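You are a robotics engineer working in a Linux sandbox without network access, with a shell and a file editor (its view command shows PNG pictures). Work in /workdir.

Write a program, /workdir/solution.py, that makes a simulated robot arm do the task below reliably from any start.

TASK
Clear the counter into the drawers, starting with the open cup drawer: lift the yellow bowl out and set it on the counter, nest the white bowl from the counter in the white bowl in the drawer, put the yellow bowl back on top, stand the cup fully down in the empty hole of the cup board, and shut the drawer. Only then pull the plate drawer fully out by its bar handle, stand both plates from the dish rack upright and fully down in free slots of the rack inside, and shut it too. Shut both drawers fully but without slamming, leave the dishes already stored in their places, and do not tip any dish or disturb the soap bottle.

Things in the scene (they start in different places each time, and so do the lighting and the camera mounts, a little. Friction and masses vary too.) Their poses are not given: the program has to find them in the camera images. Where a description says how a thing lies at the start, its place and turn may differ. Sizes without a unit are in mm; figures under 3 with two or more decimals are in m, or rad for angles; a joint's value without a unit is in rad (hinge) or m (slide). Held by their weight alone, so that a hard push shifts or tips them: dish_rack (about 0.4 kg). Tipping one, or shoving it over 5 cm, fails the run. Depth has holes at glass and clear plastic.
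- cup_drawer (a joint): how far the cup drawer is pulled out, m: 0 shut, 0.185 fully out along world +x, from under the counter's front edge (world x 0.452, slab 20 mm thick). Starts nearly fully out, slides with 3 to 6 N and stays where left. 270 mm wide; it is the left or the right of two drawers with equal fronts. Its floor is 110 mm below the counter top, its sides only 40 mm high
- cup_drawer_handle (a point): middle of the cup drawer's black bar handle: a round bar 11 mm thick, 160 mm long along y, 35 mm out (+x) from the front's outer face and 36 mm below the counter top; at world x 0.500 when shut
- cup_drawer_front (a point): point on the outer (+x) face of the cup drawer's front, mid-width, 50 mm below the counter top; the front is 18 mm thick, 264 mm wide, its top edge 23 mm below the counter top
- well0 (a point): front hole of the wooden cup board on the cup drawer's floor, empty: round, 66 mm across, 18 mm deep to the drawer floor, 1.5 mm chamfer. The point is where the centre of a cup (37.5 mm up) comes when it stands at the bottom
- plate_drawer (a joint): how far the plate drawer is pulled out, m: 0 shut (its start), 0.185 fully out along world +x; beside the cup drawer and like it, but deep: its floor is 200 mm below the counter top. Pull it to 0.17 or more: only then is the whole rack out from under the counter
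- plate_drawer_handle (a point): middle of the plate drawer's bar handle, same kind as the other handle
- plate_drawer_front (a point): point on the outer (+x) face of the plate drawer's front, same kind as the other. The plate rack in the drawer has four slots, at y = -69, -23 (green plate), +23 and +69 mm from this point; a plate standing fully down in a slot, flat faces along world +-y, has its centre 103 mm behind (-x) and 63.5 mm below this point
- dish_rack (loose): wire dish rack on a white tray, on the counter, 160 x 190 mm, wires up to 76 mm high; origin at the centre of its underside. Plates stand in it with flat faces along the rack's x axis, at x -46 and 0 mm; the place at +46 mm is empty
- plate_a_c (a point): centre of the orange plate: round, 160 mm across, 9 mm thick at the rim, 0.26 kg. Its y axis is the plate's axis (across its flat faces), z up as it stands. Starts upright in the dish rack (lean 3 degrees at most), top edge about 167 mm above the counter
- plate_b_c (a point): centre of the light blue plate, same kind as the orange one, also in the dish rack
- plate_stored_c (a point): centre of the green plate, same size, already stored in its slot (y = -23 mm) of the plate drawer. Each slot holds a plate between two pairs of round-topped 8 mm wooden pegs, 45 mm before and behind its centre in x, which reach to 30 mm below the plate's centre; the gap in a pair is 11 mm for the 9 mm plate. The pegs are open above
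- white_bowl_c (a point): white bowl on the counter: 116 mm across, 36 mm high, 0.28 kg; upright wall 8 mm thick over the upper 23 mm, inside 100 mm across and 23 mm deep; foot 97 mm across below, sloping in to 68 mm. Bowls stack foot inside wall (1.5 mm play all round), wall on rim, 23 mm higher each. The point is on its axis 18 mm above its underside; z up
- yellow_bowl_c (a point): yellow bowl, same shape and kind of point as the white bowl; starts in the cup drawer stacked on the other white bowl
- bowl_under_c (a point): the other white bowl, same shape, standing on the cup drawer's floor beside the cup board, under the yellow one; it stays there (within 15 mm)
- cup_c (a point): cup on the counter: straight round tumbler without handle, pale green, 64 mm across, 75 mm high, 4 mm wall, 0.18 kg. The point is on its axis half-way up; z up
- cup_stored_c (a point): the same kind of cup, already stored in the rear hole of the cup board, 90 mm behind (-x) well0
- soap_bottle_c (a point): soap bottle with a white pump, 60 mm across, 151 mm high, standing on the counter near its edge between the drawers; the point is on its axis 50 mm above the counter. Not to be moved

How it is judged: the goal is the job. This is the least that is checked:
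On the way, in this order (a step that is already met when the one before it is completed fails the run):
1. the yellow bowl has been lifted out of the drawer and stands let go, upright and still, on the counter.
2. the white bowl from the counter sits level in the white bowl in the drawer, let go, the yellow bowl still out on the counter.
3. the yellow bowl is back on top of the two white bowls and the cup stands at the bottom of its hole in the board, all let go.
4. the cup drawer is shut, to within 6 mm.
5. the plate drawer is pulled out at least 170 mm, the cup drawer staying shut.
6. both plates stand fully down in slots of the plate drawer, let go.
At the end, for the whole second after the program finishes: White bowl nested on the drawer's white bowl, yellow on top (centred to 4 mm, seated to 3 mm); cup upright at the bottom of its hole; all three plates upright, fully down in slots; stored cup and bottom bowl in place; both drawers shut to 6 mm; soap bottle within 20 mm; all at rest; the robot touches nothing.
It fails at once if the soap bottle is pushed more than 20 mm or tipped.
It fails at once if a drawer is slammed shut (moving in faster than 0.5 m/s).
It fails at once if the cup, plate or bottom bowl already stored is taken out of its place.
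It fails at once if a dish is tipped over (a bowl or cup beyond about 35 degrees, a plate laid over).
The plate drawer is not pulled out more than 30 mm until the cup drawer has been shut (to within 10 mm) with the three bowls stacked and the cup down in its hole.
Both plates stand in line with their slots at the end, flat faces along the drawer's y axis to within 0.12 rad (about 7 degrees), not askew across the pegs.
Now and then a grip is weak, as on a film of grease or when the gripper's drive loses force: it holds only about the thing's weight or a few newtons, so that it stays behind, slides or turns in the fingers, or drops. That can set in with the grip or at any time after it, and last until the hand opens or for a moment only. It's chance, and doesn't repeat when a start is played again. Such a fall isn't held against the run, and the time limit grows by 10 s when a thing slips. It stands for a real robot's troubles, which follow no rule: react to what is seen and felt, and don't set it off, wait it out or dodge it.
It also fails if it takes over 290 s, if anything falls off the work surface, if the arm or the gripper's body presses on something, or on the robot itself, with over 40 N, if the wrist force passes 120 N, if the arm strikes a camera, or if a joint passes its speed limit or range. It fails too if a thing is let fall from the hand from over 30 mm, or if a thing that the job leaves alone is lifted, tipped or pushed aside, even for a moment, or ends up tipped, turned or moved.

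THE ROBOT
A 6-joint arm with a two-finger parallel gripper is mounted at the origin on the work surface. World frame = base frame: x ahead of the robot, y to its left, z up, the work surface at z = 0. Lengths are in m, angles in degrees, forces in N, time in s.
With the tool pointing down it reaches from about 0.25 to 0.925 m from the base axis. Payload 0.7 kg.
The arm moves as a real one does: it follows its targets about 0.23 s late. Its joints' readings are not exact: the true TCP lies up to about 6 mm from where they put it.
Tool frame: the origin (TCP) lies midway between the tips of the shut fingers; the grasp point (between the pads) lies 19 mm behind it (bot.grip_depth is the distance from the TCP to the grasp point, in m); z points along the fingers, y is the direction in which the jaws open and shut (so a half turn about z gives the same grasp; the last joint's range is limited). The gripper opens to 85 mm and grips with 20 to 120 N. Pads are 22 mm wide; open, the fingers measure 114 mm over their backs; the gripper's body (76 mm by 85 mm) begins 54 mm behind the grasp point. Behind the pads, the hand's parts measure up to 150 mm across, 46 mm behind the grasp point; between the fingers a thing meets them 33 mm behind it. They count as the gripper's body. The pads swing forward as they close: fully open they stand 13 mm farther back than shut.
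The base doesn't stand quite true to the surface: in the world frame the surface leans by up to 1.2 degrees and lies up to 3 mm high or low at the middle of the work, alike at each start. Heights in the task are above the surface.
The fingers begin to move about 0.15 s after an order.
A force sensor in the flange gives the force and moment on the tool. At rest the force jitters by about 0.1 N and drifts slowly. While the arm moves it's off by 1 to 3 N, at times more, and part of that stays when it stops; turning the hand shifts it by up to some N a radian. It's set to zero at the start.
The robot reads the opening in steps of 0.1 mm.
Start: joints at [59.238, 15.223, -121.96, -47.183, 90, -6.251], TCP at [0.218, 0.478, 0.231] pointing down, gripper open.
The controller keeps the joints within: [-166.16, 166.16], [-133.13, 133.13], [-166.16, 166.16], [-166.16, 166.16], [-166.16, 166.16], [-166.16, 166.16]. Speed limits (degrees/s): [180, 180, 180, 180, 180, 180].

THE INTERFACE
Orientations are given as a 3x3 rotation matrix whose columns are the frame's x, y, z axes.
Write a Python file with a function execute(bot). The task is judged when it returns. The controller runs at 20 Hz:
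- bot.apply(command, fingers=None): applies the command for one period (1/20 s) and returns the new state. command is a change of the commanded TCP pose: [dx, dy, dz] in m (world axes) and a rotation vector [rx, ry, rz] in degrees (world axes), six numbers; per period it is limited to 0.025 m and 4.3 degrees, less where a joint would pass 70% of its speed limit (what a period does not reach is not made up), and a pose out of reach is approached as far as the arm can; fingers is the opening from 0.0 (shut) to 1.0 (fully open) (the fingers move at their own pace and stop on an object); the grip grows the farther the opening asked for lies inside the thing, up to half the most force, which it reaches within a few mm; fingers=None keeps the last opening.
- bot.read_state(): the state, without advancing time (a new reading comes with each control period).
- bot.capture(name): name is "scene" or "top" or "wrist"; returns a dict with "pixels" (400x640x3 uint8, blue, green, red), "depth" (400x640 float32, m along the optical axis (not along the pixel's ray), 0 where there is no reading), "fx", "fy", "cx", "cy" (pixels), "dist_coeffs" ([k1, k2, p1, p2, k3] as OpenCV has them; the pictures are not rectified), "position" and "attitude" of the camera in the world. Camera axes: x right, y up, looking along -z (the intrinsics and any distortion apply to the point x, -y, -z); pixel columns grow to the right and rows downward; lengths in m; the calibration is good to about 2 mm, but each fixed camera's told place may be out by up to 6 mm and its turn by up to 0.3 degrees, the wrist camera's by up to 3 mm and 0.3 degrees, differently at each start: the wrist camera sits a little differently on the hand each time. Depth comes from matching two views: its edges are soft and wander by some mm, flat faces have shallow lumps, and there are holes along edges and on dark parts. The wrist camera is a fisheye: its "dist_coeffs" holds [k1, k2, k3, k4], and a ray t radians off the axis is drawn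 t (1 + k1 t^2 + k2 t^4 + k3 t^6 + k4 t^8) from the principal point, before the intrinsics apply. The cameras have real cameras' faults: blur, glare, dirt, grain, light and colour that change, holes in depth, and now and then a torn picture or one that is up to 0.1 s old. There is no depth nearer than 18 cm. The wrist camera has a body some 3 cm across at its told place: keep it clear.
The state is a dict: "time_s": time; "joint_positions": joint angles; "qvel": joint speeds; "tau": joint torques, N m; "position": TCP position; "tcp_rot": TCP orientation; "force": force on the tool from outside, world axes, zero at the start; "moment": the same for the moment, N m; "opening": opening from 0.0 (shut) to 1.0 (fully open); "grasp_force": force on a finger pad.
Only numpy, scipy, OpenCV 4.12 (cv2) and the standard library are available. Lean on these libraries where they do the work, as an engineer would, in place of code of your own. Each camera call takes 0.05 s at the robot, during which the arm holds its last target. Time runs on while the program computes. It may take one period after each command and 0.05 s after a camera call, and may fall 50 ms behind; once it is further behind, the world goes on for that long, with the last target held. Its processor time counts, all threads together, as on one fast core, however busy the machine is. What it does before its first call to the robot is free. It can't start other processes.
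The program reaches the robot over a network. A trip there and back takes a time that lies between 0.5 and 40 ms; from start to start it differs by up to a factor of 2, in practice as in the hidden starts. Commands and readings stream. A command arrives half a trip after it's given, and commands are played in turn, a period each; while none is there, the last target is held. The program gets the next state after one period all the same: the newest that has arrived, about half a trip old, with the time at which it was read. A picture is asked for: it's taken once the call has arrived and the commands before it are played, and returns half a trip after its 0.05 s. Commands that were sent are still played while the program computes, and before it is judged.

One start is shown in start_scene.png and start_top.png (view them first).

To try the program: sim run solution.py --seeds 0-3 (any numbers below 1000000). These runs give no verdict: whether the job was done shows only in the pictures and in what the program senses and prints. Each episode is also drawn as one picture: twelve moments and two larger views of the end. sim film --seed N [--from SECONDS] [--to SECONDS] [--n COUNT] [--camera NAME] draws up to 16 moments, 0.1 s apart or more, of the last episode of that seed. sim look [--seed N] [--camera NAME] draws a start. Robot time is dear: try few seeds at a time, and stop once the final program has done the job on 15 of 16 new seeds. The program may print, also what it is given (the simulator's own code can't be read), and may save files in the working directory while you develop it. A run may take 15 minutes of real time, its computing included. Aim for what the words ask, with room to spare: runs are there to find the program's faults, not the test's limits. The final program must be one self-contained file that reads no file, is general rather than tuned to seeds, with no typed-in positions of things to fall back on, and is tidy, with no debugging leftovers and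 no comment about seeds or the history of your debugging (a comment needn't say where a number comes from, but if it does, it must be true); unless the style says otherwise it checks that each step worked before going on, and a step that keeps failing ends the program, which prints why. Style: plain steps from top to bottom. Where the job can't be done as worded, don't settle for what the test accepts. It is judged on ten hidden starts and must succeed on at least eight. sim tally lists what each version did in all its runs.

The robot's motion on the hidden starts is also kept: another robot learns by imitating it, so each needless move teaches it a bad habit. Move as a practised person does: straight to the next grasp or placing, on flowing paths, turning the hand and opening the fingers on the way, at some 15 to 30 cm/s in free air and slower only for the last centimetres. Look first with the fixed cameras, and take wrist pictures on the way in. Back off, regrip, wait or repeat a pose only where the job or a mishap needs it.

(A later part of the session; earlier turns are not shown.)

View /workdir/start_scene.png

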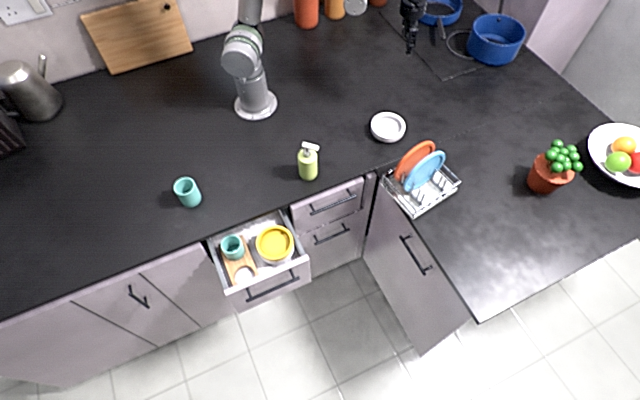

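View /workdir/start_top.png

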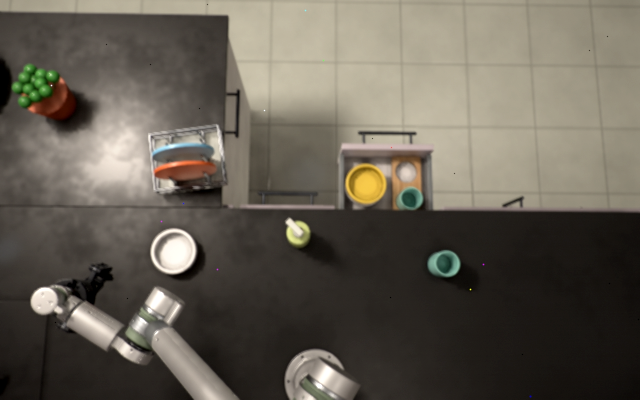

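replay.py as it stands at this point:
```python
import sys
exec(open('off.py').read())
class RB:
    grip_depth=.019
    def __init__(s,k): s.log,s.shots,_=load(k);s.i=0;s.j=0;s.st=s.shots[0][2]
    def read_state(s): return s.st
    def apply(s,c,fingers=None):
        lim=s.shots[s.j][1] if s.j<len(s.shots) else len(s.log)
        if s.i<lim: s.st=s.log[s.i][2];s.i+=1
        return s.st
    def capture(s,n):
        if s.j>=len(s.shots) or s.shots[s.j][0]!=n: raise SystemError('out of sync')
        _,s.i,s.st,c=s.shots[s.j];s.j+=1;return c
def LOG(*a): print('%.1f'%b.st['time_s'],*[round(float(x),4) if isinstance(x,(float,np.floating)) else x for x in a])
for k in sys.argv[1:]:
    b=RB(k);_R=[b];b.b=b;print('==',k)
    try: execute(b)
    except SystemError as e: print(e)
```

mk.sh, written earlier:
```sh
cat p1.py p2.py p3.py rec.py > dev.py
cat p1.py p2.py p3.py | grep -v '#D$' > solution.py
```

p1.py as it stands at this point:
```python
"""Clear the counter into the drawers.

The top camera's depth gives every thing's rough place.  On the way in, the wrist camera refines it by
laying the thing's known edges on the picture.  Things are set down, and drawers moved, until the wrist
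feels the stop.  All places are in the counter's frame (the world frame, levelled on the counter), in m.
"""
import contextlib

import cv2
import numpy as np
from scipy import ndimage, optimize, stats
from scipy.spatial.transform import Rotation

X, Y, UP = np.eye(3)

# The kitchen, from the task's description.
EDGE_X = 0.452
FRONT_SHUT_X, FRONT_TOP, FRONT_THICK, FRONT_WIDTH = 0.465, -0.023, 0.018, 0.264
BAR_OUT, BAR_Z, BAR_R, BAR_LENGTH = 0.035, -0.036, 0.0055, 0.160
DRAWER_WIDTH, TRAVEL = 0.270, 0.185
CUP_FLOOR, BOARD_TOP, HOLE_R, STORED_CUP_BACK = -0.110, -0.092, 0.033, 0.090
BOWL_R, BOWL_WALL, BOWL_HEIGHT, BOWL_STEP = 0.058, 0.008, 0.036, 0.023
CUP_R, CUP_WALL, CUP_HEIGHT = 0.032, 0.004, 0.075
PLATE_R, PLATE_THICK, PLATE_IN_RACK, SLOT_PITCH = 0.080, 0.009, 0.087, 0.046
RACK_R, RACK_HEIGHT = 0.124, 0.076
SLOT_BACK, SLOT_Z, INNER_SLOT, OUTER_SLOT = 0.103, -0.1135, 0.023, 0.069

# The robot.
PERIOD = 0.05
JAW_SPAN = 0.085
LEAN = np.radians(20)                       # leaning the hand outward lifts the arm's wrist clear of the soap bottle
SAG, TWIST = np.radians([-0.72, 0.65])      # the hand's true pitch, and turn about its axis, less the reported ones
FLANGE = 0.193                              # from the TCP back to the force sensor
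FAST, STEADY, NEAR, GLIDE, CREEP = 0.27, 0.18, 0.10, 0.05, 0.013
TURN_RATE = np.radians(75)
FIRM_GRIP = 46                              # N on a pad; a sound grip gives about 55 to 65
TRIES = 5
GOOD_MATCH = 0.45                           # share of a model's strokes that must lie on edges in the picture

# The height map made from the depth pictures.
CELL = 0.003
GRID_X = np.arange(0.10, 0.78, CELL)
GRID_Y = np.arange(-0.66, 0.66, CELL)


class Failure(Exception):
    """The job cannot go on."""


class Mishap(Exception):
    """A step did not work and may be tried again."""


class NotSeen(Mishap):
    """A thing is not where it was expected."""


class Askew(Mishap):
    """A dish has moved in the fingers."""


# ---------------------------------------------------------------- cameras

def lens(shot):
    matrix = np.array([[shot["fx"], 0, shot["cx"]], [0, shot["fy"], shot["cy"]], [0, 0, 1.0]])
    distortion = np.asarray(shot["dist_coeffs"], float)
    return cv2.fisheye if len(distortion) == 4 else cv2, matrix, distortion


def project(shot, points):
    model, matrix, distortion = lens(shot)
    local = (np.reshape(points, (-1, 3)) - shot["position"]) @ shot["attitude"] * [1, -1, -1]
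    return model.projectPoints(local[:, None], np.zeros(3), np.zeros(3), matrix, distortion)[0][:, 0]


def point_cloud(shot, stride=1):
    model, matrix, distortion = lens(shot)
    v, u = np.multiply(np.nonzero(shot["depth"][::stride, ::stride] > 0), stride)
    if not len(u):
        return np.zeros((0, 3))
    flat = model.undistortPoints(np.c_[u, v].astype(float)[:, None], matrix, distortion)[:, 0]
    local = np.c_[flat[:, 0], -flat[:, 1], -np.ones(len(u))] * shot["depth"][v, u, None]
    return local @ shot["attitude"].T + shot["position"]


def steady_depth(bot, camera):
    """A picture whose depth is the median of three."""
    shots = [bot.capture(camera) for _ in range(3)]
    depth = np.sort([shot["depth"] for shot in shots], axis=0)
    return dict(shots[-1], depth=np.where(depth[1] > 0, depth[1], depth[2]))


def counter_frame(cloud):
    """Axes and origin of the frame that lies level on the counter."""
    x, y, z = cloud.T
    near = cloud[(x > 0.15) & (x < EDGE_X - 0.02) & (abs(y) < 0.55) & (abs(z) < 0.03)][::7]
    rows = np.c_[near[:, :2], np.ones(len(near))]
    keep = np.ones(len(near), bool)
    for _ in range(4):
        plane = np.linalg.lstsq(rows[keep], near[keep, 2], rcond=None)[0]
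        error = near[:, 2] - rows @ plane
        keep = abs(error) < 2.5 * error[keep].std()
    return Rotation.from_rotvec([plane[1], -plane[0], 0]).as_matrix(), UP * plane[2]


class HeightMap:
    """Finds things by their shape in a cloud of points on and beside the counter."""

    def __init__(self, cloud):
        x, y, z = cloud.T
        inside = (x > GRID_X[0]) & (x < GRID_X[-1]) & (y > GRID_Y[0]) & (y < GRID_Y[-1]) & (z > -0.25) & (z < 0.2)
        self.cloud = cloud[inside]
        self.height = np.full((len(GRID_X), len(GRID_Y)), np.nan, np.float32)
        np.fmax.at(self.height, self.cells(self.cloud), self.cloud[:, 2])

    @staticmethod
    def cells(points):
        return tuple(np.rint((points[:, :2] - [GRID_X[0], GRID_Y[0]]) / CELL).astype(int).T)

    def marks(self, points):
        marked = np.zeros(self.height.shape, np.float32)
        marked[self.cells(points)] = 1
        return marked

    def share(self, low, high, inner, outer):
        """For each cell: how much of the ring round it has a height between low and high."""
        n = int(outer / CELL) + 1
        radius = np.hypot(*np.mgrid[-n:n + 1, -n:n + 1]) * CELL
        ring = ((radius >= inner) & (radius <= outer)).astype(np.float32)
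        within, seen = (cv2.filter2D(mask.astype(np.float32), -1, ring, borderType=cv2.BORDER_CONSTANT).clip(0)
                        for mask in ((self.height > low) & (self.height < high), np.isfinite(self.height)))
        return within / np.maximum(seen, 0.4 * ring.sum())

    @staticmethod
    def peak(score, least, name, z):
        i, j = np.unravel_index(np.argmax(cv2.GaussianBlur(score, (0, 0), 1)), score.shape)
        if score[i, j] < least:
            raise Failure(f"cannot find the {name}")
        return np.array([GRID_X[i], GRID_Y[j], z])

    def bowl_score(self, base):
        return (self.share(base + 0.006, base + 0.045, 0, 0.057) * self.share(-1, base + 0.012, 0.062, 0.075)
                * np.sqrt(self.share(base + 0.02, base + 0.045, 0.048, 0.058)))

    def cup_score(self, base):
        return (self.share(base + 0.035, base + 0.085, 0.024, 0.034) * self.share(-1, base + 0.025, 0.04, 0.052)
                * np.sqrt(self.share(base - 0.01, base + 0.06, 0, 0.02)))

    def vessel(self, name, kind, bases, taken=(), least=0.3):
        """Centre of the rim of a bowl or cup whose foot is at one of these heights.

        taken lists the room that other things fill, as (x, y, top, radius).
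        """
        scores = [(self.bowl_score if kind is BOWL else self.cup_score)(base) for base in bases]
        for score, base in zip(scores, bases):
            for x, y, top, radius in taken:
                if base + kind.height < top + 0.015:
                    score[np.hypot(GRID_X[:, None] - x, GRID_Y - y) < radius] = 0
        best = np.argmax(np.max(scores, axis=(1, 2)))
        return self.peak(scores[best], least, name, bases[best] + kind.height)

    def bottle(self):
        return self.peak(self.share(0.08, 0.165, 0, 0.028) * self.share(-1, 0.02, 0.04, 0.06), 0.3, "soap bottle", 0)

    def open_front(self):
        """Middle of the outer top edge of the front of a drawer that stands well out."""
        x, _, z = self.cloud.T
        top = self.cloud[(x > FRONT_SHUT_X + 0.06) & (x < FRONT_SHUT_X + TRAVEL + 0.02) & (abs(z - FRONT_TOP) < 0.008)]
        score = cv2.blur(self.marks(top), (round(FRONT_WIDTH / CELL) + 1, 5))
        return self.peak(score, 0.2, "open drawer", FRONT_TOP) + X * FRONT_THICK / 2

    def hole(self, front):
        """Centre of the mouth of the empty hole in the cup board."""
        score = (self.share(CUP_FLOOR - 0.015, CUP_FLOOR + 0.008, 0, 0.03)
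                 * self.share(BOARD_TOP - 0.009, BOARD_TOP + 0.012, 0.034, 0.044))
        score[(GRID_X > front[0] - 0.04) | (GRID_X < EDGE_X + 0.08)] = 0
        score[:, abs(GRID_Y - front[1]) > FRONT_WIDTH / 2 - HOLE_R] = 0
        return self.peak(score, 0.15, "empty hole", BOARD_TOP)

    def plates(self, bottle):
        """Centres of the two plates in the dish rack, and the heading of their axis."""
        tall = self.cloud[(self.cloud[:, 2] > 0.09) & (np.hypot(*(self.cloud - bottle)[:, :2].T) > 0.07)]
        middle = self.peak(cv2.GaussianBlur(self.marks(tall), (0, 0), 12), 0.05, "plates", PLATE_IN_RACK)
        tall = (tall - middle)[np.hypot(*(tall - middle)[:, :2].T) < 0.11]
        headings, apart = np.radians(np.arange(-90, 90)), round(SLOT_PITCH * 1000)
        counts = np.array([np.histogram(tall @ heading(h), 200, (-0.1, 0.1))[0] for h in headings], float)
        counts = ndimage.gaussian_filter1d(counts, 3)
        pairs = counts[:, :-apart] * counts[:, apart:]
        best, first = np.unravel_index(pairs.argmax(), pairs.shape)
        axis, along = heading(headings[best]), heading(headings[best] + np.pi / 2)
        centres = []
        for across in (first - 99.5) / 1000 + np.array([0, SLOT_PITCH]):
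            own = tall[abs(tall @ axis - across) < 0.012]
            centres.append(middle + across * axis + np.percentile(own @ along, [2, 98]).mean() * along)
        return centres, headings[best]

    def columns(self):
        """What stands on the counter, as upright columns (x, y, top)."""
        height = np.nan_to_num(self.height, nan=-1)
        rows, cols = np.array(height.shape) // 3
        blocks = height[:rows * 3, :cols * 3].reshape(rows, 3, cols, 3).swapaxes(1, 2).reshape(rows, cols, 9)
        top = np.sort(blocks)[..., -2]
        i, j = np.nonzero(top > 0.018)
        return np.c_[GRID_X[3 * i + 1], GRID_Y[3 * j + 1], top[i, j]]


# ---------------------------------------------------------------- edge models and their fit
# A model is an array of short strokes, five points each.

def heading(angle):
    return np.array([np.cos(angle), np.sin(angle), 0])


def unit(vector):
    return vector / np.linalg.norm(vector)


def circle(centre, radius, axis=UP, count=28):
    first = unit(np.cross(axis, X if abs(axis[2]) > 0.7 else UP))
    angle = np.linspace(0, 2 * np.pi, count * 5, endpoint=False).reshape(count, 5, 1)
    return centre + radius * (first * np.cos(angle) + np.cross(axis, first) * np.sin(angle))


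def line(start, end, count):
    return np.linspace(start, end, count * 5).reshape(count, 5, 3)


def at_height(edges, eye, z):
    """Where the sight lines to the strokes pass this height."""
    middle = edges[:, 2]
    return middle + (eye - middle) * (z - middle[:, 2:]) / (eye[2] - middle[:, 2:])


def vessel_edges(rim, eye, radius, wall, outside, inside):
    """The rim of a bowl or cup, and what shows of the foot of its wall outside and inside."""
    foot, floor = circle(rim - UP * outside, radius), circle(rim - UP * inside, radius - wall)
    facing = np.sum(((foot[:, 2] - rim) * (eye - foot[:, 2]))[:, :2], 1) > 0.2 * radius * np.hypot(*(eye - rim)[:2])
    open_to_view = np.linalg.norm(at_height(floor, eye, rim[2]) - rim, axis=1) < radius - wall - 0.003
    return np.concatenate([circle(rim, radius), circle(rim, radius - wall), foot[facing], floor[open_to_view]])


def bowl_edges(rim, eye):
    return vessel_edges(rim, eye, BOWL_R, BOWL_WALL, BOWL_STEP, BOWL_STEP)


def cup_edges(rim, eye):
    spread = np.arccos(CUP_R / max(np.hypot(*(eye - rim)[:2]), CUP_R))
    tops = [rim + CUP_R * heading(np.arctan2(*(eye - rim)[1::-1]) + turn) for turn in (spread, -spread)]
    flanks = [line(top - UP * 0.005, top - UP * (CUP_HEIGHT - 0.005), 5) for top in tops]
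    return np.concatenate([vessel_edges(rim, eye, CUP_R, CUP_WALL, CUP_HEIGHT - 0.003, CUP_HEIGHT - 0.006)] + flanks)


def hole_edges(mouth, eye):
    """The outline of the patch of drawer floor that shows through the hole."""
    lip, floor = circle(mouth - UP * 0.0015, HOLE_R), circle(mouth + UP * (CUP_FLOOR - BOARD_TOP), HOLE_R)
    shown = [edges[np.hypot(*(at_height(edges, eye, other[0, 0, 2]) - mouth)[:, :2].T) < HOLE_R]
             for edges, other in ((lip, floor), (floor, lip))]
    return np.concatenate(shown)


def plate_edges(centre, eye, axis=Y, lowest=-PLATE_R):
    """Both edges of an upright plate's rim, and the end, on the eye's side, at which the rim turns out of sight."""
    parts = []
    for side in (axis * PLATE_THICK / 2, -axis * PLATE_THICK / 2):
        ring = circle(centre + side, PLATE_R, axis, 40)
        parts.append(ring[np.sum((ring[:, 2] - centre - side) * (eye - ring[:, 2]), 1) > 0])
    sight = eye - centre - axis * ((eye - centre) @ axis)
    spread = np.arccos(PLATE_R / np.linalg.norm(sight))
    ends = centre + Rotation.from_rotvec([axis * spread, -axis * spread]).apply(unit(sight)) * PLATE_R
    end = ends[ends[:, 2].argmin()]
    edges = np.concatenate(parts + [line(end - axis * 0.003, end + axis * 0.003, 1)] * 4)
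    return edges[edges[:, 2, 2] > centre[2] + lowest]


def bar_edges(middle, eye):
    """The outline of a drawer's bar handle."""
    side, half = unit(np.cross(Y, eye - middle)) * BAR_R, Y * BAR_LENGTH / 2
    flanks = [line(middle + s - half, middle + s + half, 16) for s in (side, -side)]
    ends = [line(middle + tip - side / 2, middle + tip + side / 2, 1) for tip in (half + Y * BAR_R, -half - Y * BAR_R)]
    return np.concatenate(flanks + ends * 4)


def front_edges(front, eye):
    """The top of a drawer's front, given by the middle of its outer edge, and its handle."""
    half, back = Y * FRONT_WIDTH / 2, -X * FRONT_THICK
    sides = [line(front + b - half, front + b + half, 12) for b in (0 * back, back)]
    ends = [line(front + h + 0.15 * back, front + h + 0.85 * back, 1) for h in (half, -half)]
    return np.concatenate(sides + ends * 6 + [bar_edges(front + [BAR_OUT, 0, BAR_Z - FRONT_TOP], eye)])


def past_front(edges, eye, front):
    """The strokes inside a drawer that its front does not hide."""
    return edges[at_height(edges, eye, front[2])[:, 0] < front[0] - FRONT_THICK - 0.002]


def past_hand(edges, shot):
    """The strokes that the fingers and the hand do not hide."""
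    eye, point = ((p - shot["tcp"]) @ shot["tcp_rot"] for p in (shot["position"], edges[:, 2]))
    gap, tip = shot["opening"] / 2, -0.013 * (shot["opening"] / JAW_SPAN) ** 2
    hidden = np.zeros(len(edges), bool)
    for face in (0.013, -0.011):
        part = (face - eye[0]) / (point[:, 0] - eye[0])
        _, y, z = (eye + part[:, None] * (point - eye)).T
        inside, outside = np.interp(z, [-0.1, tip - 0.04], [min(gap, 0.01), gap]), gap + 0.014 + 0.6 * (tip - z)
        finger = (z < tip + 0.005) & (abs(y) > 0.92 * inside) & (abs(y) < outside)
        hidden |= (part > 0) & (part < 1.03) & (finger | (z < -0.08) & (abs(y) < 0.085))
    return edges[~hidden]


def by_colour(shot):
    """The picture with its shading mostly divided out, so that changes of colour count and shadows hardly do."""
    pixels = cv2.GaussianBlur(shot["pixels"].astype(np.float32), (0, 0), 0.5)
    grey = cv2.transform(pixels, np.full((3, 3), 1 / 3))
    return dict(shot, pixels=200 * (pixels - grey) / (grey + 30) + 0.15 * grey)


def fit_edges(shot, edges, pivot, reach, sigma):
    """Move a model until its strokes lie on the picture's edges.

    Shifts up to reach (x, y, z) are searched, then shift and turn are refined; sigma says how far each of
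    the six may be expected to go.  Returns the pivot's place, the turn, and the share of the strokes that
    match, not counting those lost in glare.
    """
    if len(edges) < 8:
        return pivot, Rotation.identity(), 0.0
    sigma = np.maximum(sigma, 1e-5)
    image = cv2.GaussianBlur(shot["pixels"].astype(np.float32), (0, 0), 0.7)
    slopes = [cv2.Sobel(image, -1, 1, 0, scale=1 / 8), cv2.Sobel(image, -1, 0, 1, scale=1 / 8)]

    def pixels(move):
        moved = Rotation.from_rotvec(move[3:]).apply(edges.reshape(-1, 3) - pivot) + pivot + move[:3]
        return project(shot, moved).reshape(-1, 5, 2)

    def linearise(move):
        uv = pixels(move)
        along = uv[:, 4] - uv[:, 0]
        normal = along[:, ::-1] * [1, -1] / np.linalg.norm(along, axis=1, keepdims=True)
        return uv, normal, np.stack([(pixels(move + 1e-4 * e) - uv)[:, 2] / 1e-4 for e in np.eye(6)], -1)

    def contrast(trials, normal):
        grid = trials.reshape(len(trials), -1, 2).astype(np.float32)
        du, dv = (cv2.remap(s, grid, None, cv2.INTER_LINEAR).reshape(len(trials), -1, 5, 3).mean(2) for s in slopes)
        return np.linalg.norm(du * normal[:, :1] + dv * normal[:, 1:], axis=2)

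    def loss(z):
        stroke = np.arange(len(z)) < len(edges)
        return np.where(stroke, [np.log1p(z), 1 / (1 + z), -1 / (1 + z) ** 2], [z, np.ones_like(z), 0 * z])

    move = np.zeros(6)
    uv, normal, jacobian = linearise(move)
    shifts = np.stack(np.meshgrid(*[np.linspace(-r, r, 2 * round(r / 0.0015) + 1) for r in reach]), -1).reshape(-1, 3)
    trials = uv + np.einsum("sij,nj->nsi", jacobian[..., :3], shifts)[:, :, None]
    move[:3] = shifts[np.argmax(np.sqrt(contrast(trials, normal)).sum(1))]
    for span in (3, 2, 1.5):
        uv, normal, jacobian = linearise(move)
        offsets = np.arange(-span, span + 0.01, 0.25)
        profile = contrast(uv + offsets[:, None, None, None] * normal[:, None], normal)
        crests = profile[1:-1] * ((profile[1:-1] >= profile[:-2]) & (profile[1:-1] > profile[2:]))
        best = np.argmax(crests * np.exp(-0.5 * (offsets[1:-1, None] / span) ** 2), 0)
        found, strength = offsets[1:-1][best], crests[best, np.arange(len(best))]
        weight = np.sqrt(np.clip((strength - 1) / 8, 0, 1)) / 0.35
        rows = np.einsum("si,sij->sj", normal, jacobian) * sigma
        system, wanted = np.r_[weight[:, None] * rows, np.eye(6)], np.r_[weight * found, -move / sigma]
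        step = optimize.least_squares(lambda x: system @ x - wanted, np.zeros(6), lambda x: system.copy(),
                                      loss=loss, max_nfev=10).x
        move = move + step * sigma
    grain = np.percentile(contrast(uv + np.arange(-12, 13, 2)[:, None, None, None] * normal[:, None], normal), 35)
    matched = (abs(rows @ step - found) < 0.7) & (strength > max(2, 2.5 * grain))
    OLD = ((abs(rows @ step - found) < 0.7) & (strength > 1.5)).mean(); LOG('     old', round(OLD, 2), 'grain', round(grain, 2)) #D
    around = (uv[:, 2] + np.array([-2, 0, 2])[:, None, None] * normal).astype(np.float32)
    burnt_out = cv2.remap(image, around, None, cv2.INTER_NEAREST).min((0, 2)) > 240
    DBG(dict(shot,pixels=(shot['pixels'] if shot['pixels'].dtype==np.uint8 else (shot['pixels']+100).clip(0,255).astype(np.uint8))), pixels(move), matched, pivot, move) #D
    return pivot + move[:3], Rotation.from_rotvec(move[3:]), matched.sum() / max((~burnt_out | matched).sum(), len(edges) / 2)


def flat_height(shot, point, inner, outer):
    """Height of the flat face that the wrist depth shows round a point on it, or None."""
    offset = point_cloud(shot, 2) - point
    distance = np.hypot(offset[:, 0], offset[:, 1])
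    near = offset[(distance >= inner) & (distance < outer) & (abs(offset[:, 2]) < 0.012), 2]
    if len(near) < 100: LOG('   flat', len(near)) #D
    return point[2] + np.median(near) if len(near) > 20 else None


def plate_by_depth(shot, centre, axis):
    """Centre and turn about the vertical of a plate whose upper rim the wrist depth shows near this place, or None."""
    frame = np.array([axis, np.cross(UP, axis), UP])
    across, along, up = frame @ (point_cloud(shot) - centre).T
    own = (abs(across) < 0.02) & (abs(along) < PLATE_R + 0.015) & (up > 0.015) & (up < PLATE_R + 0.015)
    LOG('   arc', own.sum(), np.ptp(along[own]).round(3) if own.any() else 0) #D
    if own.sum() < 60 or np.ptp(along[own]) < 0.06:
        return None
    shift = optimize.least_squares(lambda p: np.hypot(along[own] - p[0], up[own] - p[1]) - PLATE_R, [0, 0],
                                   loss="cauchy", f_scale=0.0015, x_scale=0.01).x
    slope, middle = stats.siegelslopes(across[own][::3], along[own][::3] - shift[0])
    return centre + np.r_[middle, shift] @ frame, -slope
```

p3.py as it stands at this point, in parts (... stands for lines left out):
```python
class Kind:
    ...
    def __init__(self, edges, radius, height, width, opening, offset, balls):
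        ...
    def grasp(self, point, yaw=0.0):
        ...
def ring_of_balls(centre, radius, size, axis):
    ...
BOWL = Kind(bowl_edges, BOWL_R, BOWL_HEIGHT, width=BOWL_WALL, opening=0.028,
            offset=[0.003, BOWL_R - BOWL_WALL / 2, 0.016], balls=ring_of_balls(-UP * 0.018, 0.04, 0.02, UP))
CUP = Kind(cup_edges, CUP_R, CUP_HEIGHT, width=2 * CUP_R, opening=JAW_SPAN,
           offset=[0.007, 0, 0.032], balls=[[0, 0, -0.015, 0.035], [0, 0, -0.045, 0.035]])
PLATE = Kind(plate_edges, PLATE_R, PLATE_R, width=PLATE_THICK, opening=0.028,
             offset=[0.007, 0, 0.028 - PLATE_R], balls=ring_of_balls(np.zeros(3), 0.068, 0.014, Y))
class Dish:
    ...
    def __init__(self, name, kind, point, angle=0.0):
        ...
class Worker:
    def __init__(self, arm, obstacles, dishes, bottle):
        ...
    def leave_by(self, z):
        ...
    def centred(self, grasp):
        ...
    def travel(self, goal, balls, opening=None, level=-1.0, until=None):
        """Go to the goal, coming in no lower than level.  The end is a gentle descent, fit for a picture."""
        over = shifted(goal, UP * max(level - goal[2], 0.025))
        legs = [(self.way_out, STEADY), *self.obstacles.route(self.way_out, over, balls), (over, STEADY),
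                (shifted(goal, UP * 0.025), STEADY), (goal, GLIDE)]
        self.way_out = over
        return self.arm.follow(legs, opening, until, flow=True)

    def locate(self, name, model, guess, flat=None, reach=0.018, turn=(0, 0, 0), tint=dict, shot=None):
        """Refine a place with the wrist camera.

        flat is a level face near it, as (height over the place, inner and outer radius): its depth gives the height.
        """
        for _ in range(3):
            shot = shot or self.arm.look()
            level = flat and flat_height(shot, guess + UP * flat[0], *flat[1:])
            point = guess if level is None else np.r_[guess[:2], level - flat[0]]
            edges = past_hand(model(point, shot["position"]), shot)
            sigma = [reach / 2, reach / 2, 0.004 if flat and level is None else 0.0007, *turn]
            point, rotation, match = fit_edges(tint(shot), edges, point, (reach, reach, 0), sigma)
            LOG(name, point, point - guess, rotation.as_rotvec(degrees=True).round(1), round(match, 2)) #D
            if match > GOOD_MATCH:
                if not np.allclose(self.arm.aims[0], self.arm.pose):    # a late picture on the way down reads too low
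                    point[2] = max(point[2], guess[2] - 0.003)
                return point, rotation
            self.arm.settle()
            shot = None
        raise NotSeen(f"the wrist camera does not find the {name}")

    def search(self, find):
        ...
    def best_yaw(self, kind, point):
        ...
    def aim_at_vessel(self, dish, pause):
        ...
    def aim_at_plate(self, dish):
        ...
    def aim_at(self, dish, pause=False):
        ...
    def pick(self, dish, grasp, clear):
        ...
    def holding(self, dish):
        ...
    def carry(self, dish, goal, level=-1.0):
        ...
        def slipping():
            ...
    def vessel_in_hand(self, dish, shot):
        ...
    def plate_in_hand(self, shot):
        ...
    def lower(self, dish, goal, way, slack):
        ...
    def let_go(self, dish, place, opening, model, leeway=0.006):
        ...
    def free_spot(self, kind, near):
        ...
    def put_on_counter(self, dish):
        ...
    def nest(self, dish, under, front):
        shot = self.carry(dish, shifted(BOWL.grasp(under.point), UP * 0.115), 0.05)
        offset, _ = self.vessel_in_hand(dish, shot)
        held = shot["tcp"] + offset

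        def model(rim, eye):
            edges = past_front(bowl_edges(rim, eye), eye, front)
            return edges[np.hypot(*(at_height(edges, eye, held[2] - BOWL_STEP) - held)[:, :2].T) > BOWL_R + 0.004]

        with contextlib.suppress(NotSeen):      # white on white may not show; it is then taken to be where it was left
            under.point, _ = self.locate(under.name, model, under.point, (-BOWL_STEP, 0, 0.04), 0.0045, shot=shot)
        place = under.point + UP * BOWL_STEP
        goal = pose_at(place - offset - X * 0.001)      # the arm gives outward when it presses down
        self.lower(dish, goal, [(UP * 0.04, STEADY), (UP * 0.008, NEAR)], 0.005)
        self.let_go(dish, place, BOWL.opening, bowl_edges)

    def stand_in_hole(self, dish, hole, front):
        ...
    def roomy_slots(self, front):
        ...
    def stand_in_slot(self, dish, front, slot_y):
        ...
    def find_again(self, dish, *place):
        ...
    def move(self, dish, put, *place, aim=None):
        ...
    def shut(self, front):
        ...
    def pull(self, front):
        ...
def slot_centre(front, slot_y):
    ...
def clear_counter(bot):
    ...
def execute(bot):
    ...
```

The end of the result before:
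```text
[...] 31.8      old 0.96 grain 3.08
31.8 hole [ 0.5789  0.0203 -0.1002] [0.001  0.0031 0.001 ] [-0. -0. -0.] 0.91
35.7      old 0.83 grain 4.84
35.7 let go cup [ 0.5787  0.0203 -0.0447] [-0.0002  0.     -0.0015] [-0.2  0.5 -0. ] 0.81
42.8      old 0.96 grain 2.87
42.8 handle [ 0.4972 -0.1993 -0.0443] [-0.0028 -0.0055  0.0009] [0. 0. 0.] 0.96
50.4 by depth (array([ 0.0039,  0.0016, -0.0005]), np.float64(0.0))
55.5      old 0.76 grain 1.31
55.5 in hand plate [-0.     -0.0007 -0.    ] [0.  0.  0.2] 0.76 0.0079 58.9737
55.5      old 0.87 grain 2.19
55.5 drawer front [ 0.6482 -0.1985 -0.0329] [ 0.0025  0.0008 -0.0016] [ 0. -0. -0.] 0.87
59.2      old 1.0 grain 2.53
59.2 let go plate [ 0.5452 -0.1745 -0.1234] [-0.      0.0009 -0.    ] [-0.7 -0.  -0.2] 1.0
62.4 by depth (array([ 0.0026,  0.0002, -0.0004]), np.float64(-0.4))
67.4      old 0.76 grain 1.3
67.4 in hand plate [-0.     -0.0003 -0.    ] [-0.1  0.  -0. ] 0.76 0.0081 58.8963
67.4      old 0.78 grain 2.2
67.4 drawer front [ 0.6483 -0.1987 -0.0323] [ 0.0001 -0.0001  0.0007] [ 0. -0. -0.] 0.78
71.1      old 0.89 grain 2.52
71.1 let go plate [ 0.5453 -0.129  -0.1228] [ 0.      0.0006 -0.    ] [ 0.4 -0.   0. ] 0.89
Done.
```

```bash
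cd /workdir; sed -i 's/max(2, 2.5 \* grain)/max(2, 2 * grain)/; /OLD = /d' p1.py; sh mk.sh; python3 replay.py 25062 42249 49793 65010 47852 34327| grep -E "bowl|cup|==|Done|sync" | awk '{print}' | grep -E " 0\.[0-5][0-9]?( |$)|==|Done|sync"
```

```text
== 25062
3.4 yellow bowl [ 0.5343  0.1453 -0.0527] [-0.0037 -0.0017 -0.0017] [-0.1  0.2 -0. ] 0.68
7.2 in hand yellow bowl [ 0.0014 -0.0004 -0.0012] [-0.8  0.3  0. ] 0.89 0.0066 57.6754
10.9 white bowl [0.3891 0.4085 0.0344] [ 0.0019 -0.0008  0.0001] [-0.4  0.2 -0. ] 0.71
17.4 let go white bowl [ 0.5354  0.1469 -0.0541] [-0.0005  0.0012 -0.0019] [-0.6  1.4 -0. ] 0.54
19.2 yellow bowl [0.3714 0.1505 0.0349] [0.0014 0.0005 0.0006] [ 0.2 -0.1  0. ] 0.86
22.5 in hand yellow bowl [ 0.0003 -0.0003 -0.001 ] [-0.4  0.3 -0. ] 0.8 0.0067 54.8279
22.5 white bowl [ 0.5382  0.1448 -0.0518] [ 0.0022 -0.0009  0.0005] [0. 0. 0.] 0.42
24.6 white bowl [ 0.5371  0.1449 -0.0522] [ 0.0011 -0.0008  0.    ] [-0. -0.  0.] 0.4
27.5 white bowl [ 0.5358  0.1457 -0.0542] [-0.0001 -0.     -0.002 ] [-0. -0.  0.] 0.34
32.3 let go yellow bowl [ 0.5377  0.1456 -0.0305] [ 0.0018 -0.0001 -0.0013] [ 0.1  0.1 -0. ] 0.82
36.2 cup [ 0.3723 -0.4007  0.0733] [0. 0. 0.] [0. 0. 0.] 0.0
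43.3 cup [ 0.3723 -0.4007  0.0733] [0. 0. 0.] [0. 0. 0.] 0.0
51.1 cup [ 0.3723 -0.4007  0.0733] [0. 0. 0.] [0. 0. 0.] 0.0
out of sync
== 42249
9.1 let go yellow bowl [0.3704 0.1912 0.0352] [0.0004 0.0012 0.0011] [-0.1  0.2  0. ] 0.75
10.7 white bowl [0.3219 0.3441 0.0354] [ 0.0042 -0.0002  0.0013] [ 0.2 -0.3 -0. ] 0.78
14.5 in hand white bowl [ 0.0011 -0.001  -0.0013] [-0.5  0.2 -0. ] 0.84 0.0068 54.2369
16.6 let go white bowl [ 0.5322  0.1434 -0.053 ] [-0.0002  0.0005 -0.0003] [-0.1  0.1  0. ] 0.65
18.4 yellow bowl [0.3714 0.1911 0.0352] [0.0014 0.0011 0.0011] [ 0.3 -0.2  0. ] 0.87
21.6 in hand yellow bowl [ 0.0003 -0.0007 -0.0007] [-0.5  0.1  0. ] 0.86 0.0069 54.3105
21.6 white bowl [ 0.5342  0.1429 -0.0525] [ 0.0018 -0.0001  0.0002] [ 0. -0.  0.] 0.5
23.7 let go yellow bowl [ 0.5335  0.1429 -0.0297] [-0.0007  0.     -0.0002] [-0.2  0.1  0. ] 0.77
Done.
== 49793
3.4 yellow bowl [ 0.53    0.1462 -0.0602] [-0.002   0.0052 -0.0092] [-0.1 -0.1 -0. ] 0.77
7.5 in hand yellow bowl [-0.0004  0.0015 -0.0022] [ 0.1  0.6 -0. ] 0.79 0.0069 57.3097
9.4 let go yellow bowl [0.2906 0.1701 0.0282] [0.0006 0.0001 0.0014] [ 0.2  1.6 -0. ] 0.69
10.9 white bowl [0.3759 0.2985 0.028 ] [-0.0011 -0.0007  0.0012] [-0.   0.1  0. ] 0.74
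19.1 yellow bowl [0.2917 0.1697 0.0283] [ 0.0017 -0.0003  0.0015] [ 0.2 -0.  -0. ] 0.81
27.4 cup [ 0.378  -0.2456  0.0664] [0.001  0.0041 0.0006] [ 0.1 -0.4  0. ] 0.95
35.7 let go cup [ 0.5787  0.0203 -0.0447] [-0.0002  0.     -0.0015] [-0.2  0.5 -0. ] 0.81
Done.
== 65010
4.4 yellow bowl [ 0.5325 -0.1433 -0.0529] [ 0.0005  0.0007 -0.0019] [ 0.2 -0.1 -0. ] 0.64
8.2 in hand yellow bowl [-0.0023 -0.0004 -0.0017] [ 1.2  0.4 -0. ] 0.74 0.007 55.908
10.1 let go yellow bowl [ 0.3708 -0.1709  0.0342] [ 0.0008 -0.0009  0.0001] [ 0.1  1.1 -0. ] 0.81
18.3 in hand white bowl [ 0.0044  0.     -0.0003] [-1.2  1.2 -0. ] 0.38 0.0067 59.3835
20.8 in hand white bowl [ 0.0031  0.     -0.0011] [-1.1 -0.6  0. ] 0.58 0.0067 59.3742
24.7 white bowl [ 0.2677 -0.2921  0.0341] [-0.0023 -0.0021 -0.    ] [ 0.   0.5 -0. ] 0.82
28.5 bottom bowl [ 0.5323 -0.1439 -0.0755] [-0.0002 -0.0006  0.0004] [-0.  0. -0.] 0.53
32.4 yellow bowl [ 0.3719 -0.1723  0.0346] [ 0.0019 -0.0023  0.0005] [ 0.3 -0.2 -0. ] 0.86
out of sync
== 47852
8.4 in hand yellow bowl [-0.0005 -0.0009 -0.0006] [ 0.3  0.1 -0. ] 0.94 0.0068 55.5803
10.3 let go yellow bowl [ 0.3705 -0.3104  0.0333] [ 0.0005 -0.0004  0.0004] [-0.1  0.3  0. ] 0.87
14.0 white bowl [0.379  0.3923 0.033 ] [-0.0036 -0.0189  0.0001] [0.  0.3 0. ] 0.39
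14.6 white bowl [0.3799 0.4016 0.0331] [-0.0027 -0.0096  0.0001] [1.  0.5 0. ] 0.82
21.6 let go white bowl [ 0.533  -0.1452 -0.054 ] [ 0.0002 -0.0012 -0.0006] [-0.1 -0.1 -0. ] 0.54
23.6 yellow bowl [ 0.3712 -0.3106  0.0337] [ 0.0012 -0.0006  0.0007] [-0.   0.2  0. ] 0.78
27.0 in hand yellow bowl [-0.0003 -0.0008 -0.0009] [-0.2  0.5 -0. ] 0.87 0.0068 55.9136
27.0 white bowl [ 0.5371 -0.147  -0.0538] [ 0.0043 -0.003  -0.0004] [-0. -0. -0.] 0.45
28.9 let go yellow bowl [ 0.5362 -0.1464 -0.031 ] [-0.0009  0.0006 -0.0002] [0.1 0.2 0. ] 0.73
30.5 cup [ 0.3933 -0.1829  0.0724] [-0.0013 -0.0001  0.0004] [ 0.2 -0.2  0. ] 0.79
34.1 in hand cup [-0.0012 -0.0005 -0.0017] [ 0.2 -0.8  0. ] 0.6 0.0617 65.5585
38.1 let go cup [ 0.5771 -0.2709 -0.04  ] [-0.001  -0.0004 -0.0021] [ 0.8  0.2 -0. ] 0.75
Done.
== 34327
9.0 let go yellow bowl [0.371  0.2308 0.0368] [0.001  0.0008 0.0004] [-0.   0.4 -0. ] 0.73
15.2 in hand white bowl [-0.0003  0.0023 -0.0013] [0.3 0.5 0. ] 0.77 0.0069 54.3322
22.2 white bowl [ 0.5329  0.143  -0.0506] [0.001  0.0002 0.0002] [ 0. -0.  0.] 0.47
26.6 cup [ 0.3824 -0.2307  0.0767] [ 0.0014 -0.0002  0.0013] [0.  0.1 0. ] 0.95
Done.
```

```bash
cd /workdir; python3 - <<'E'
def sub(f,a,b):
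    s=open(f).read(); assert s.count(a)==1,(a,s.count(a)); open(f,'w').write(s.replace(a,b))
sub('p3.py',"turn=(0, 0, 0), tint=dict, shot=None):","turn=(0, 0, 0), tint=dict, shot=None, least=GOOD_MATCH):")
sub('p3.py',"""            if match > GOOD_MATCH:
                if not np""","""            if match > least:
                if not np""")
sub('p3.py',"""        with contextlib.suppress(NotSeen):      # white on white may not show; it is then taken to be where it was left
            under.point, _ = self.locate(under.name, model, under.point, (-BOWL_STEP, 0, 0.04), 0.0045, shot=shot)
""","""        with contextlib.suppress(NotSeen):      # white on white shows faintly; if not at all, it is where it was left
            under.point, _ = self.locate(under.name, model, under.point, (-BOWL_STEP, 0, 0.04), 0.0045,
                                         shot=shot, least=0.3)
""")
E
sh mk.sh; sim run dev.py --seeds 100-102 > o.txt; grep -E "seed|peaks|Try|Stop|Done|log|aside" o.txt; sim tally | tail -2
```

```text
seed 100: ran (82.44 s, 0.6 s of it while the program computed)
  peaks (forces smoothed over 0.04 s; joint_speed as a share of its limit): {'wrist_N': 30.87, 'joint_speed': 0.31}
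    Trying again: the grip on the cup gave way
    Done.
    log 34347
seed 101: ran (85.26 s, 0.49 s of it while the program computed)
  peaks (forces smoothed over 0.04 s; joint_speed as a share of its limit): {'wrist_N': 33.52, 'joint_speed': 0.52}
    Trying again: the grip on the yellow bowl gave way
    Done.
    log 77362
seed 102: ran (79.48 s, 0.39 s of it while the program computed)
  peaks (forces smoothed over 0.04 s; joint_speed as a share of its limit): {'wrist_N': 32.02, 'joint_speed': 0.45}
    Done.
    log 66742
seed 100 drawn, picture: /workdir/pics/film_34_100.png
seed 101 drawn, picture: /workdir/pics/film_34_101.png
seed 102 drawn, picture: /workdir/pics/film_34_102.png
version 11, dev.py: 3 runs, on seeds 100-102; peak wrist force 34 N, highest fall 0 mm, largest shift of a thing to be left alone 6 mm
The program as it stands hasn't run.
```

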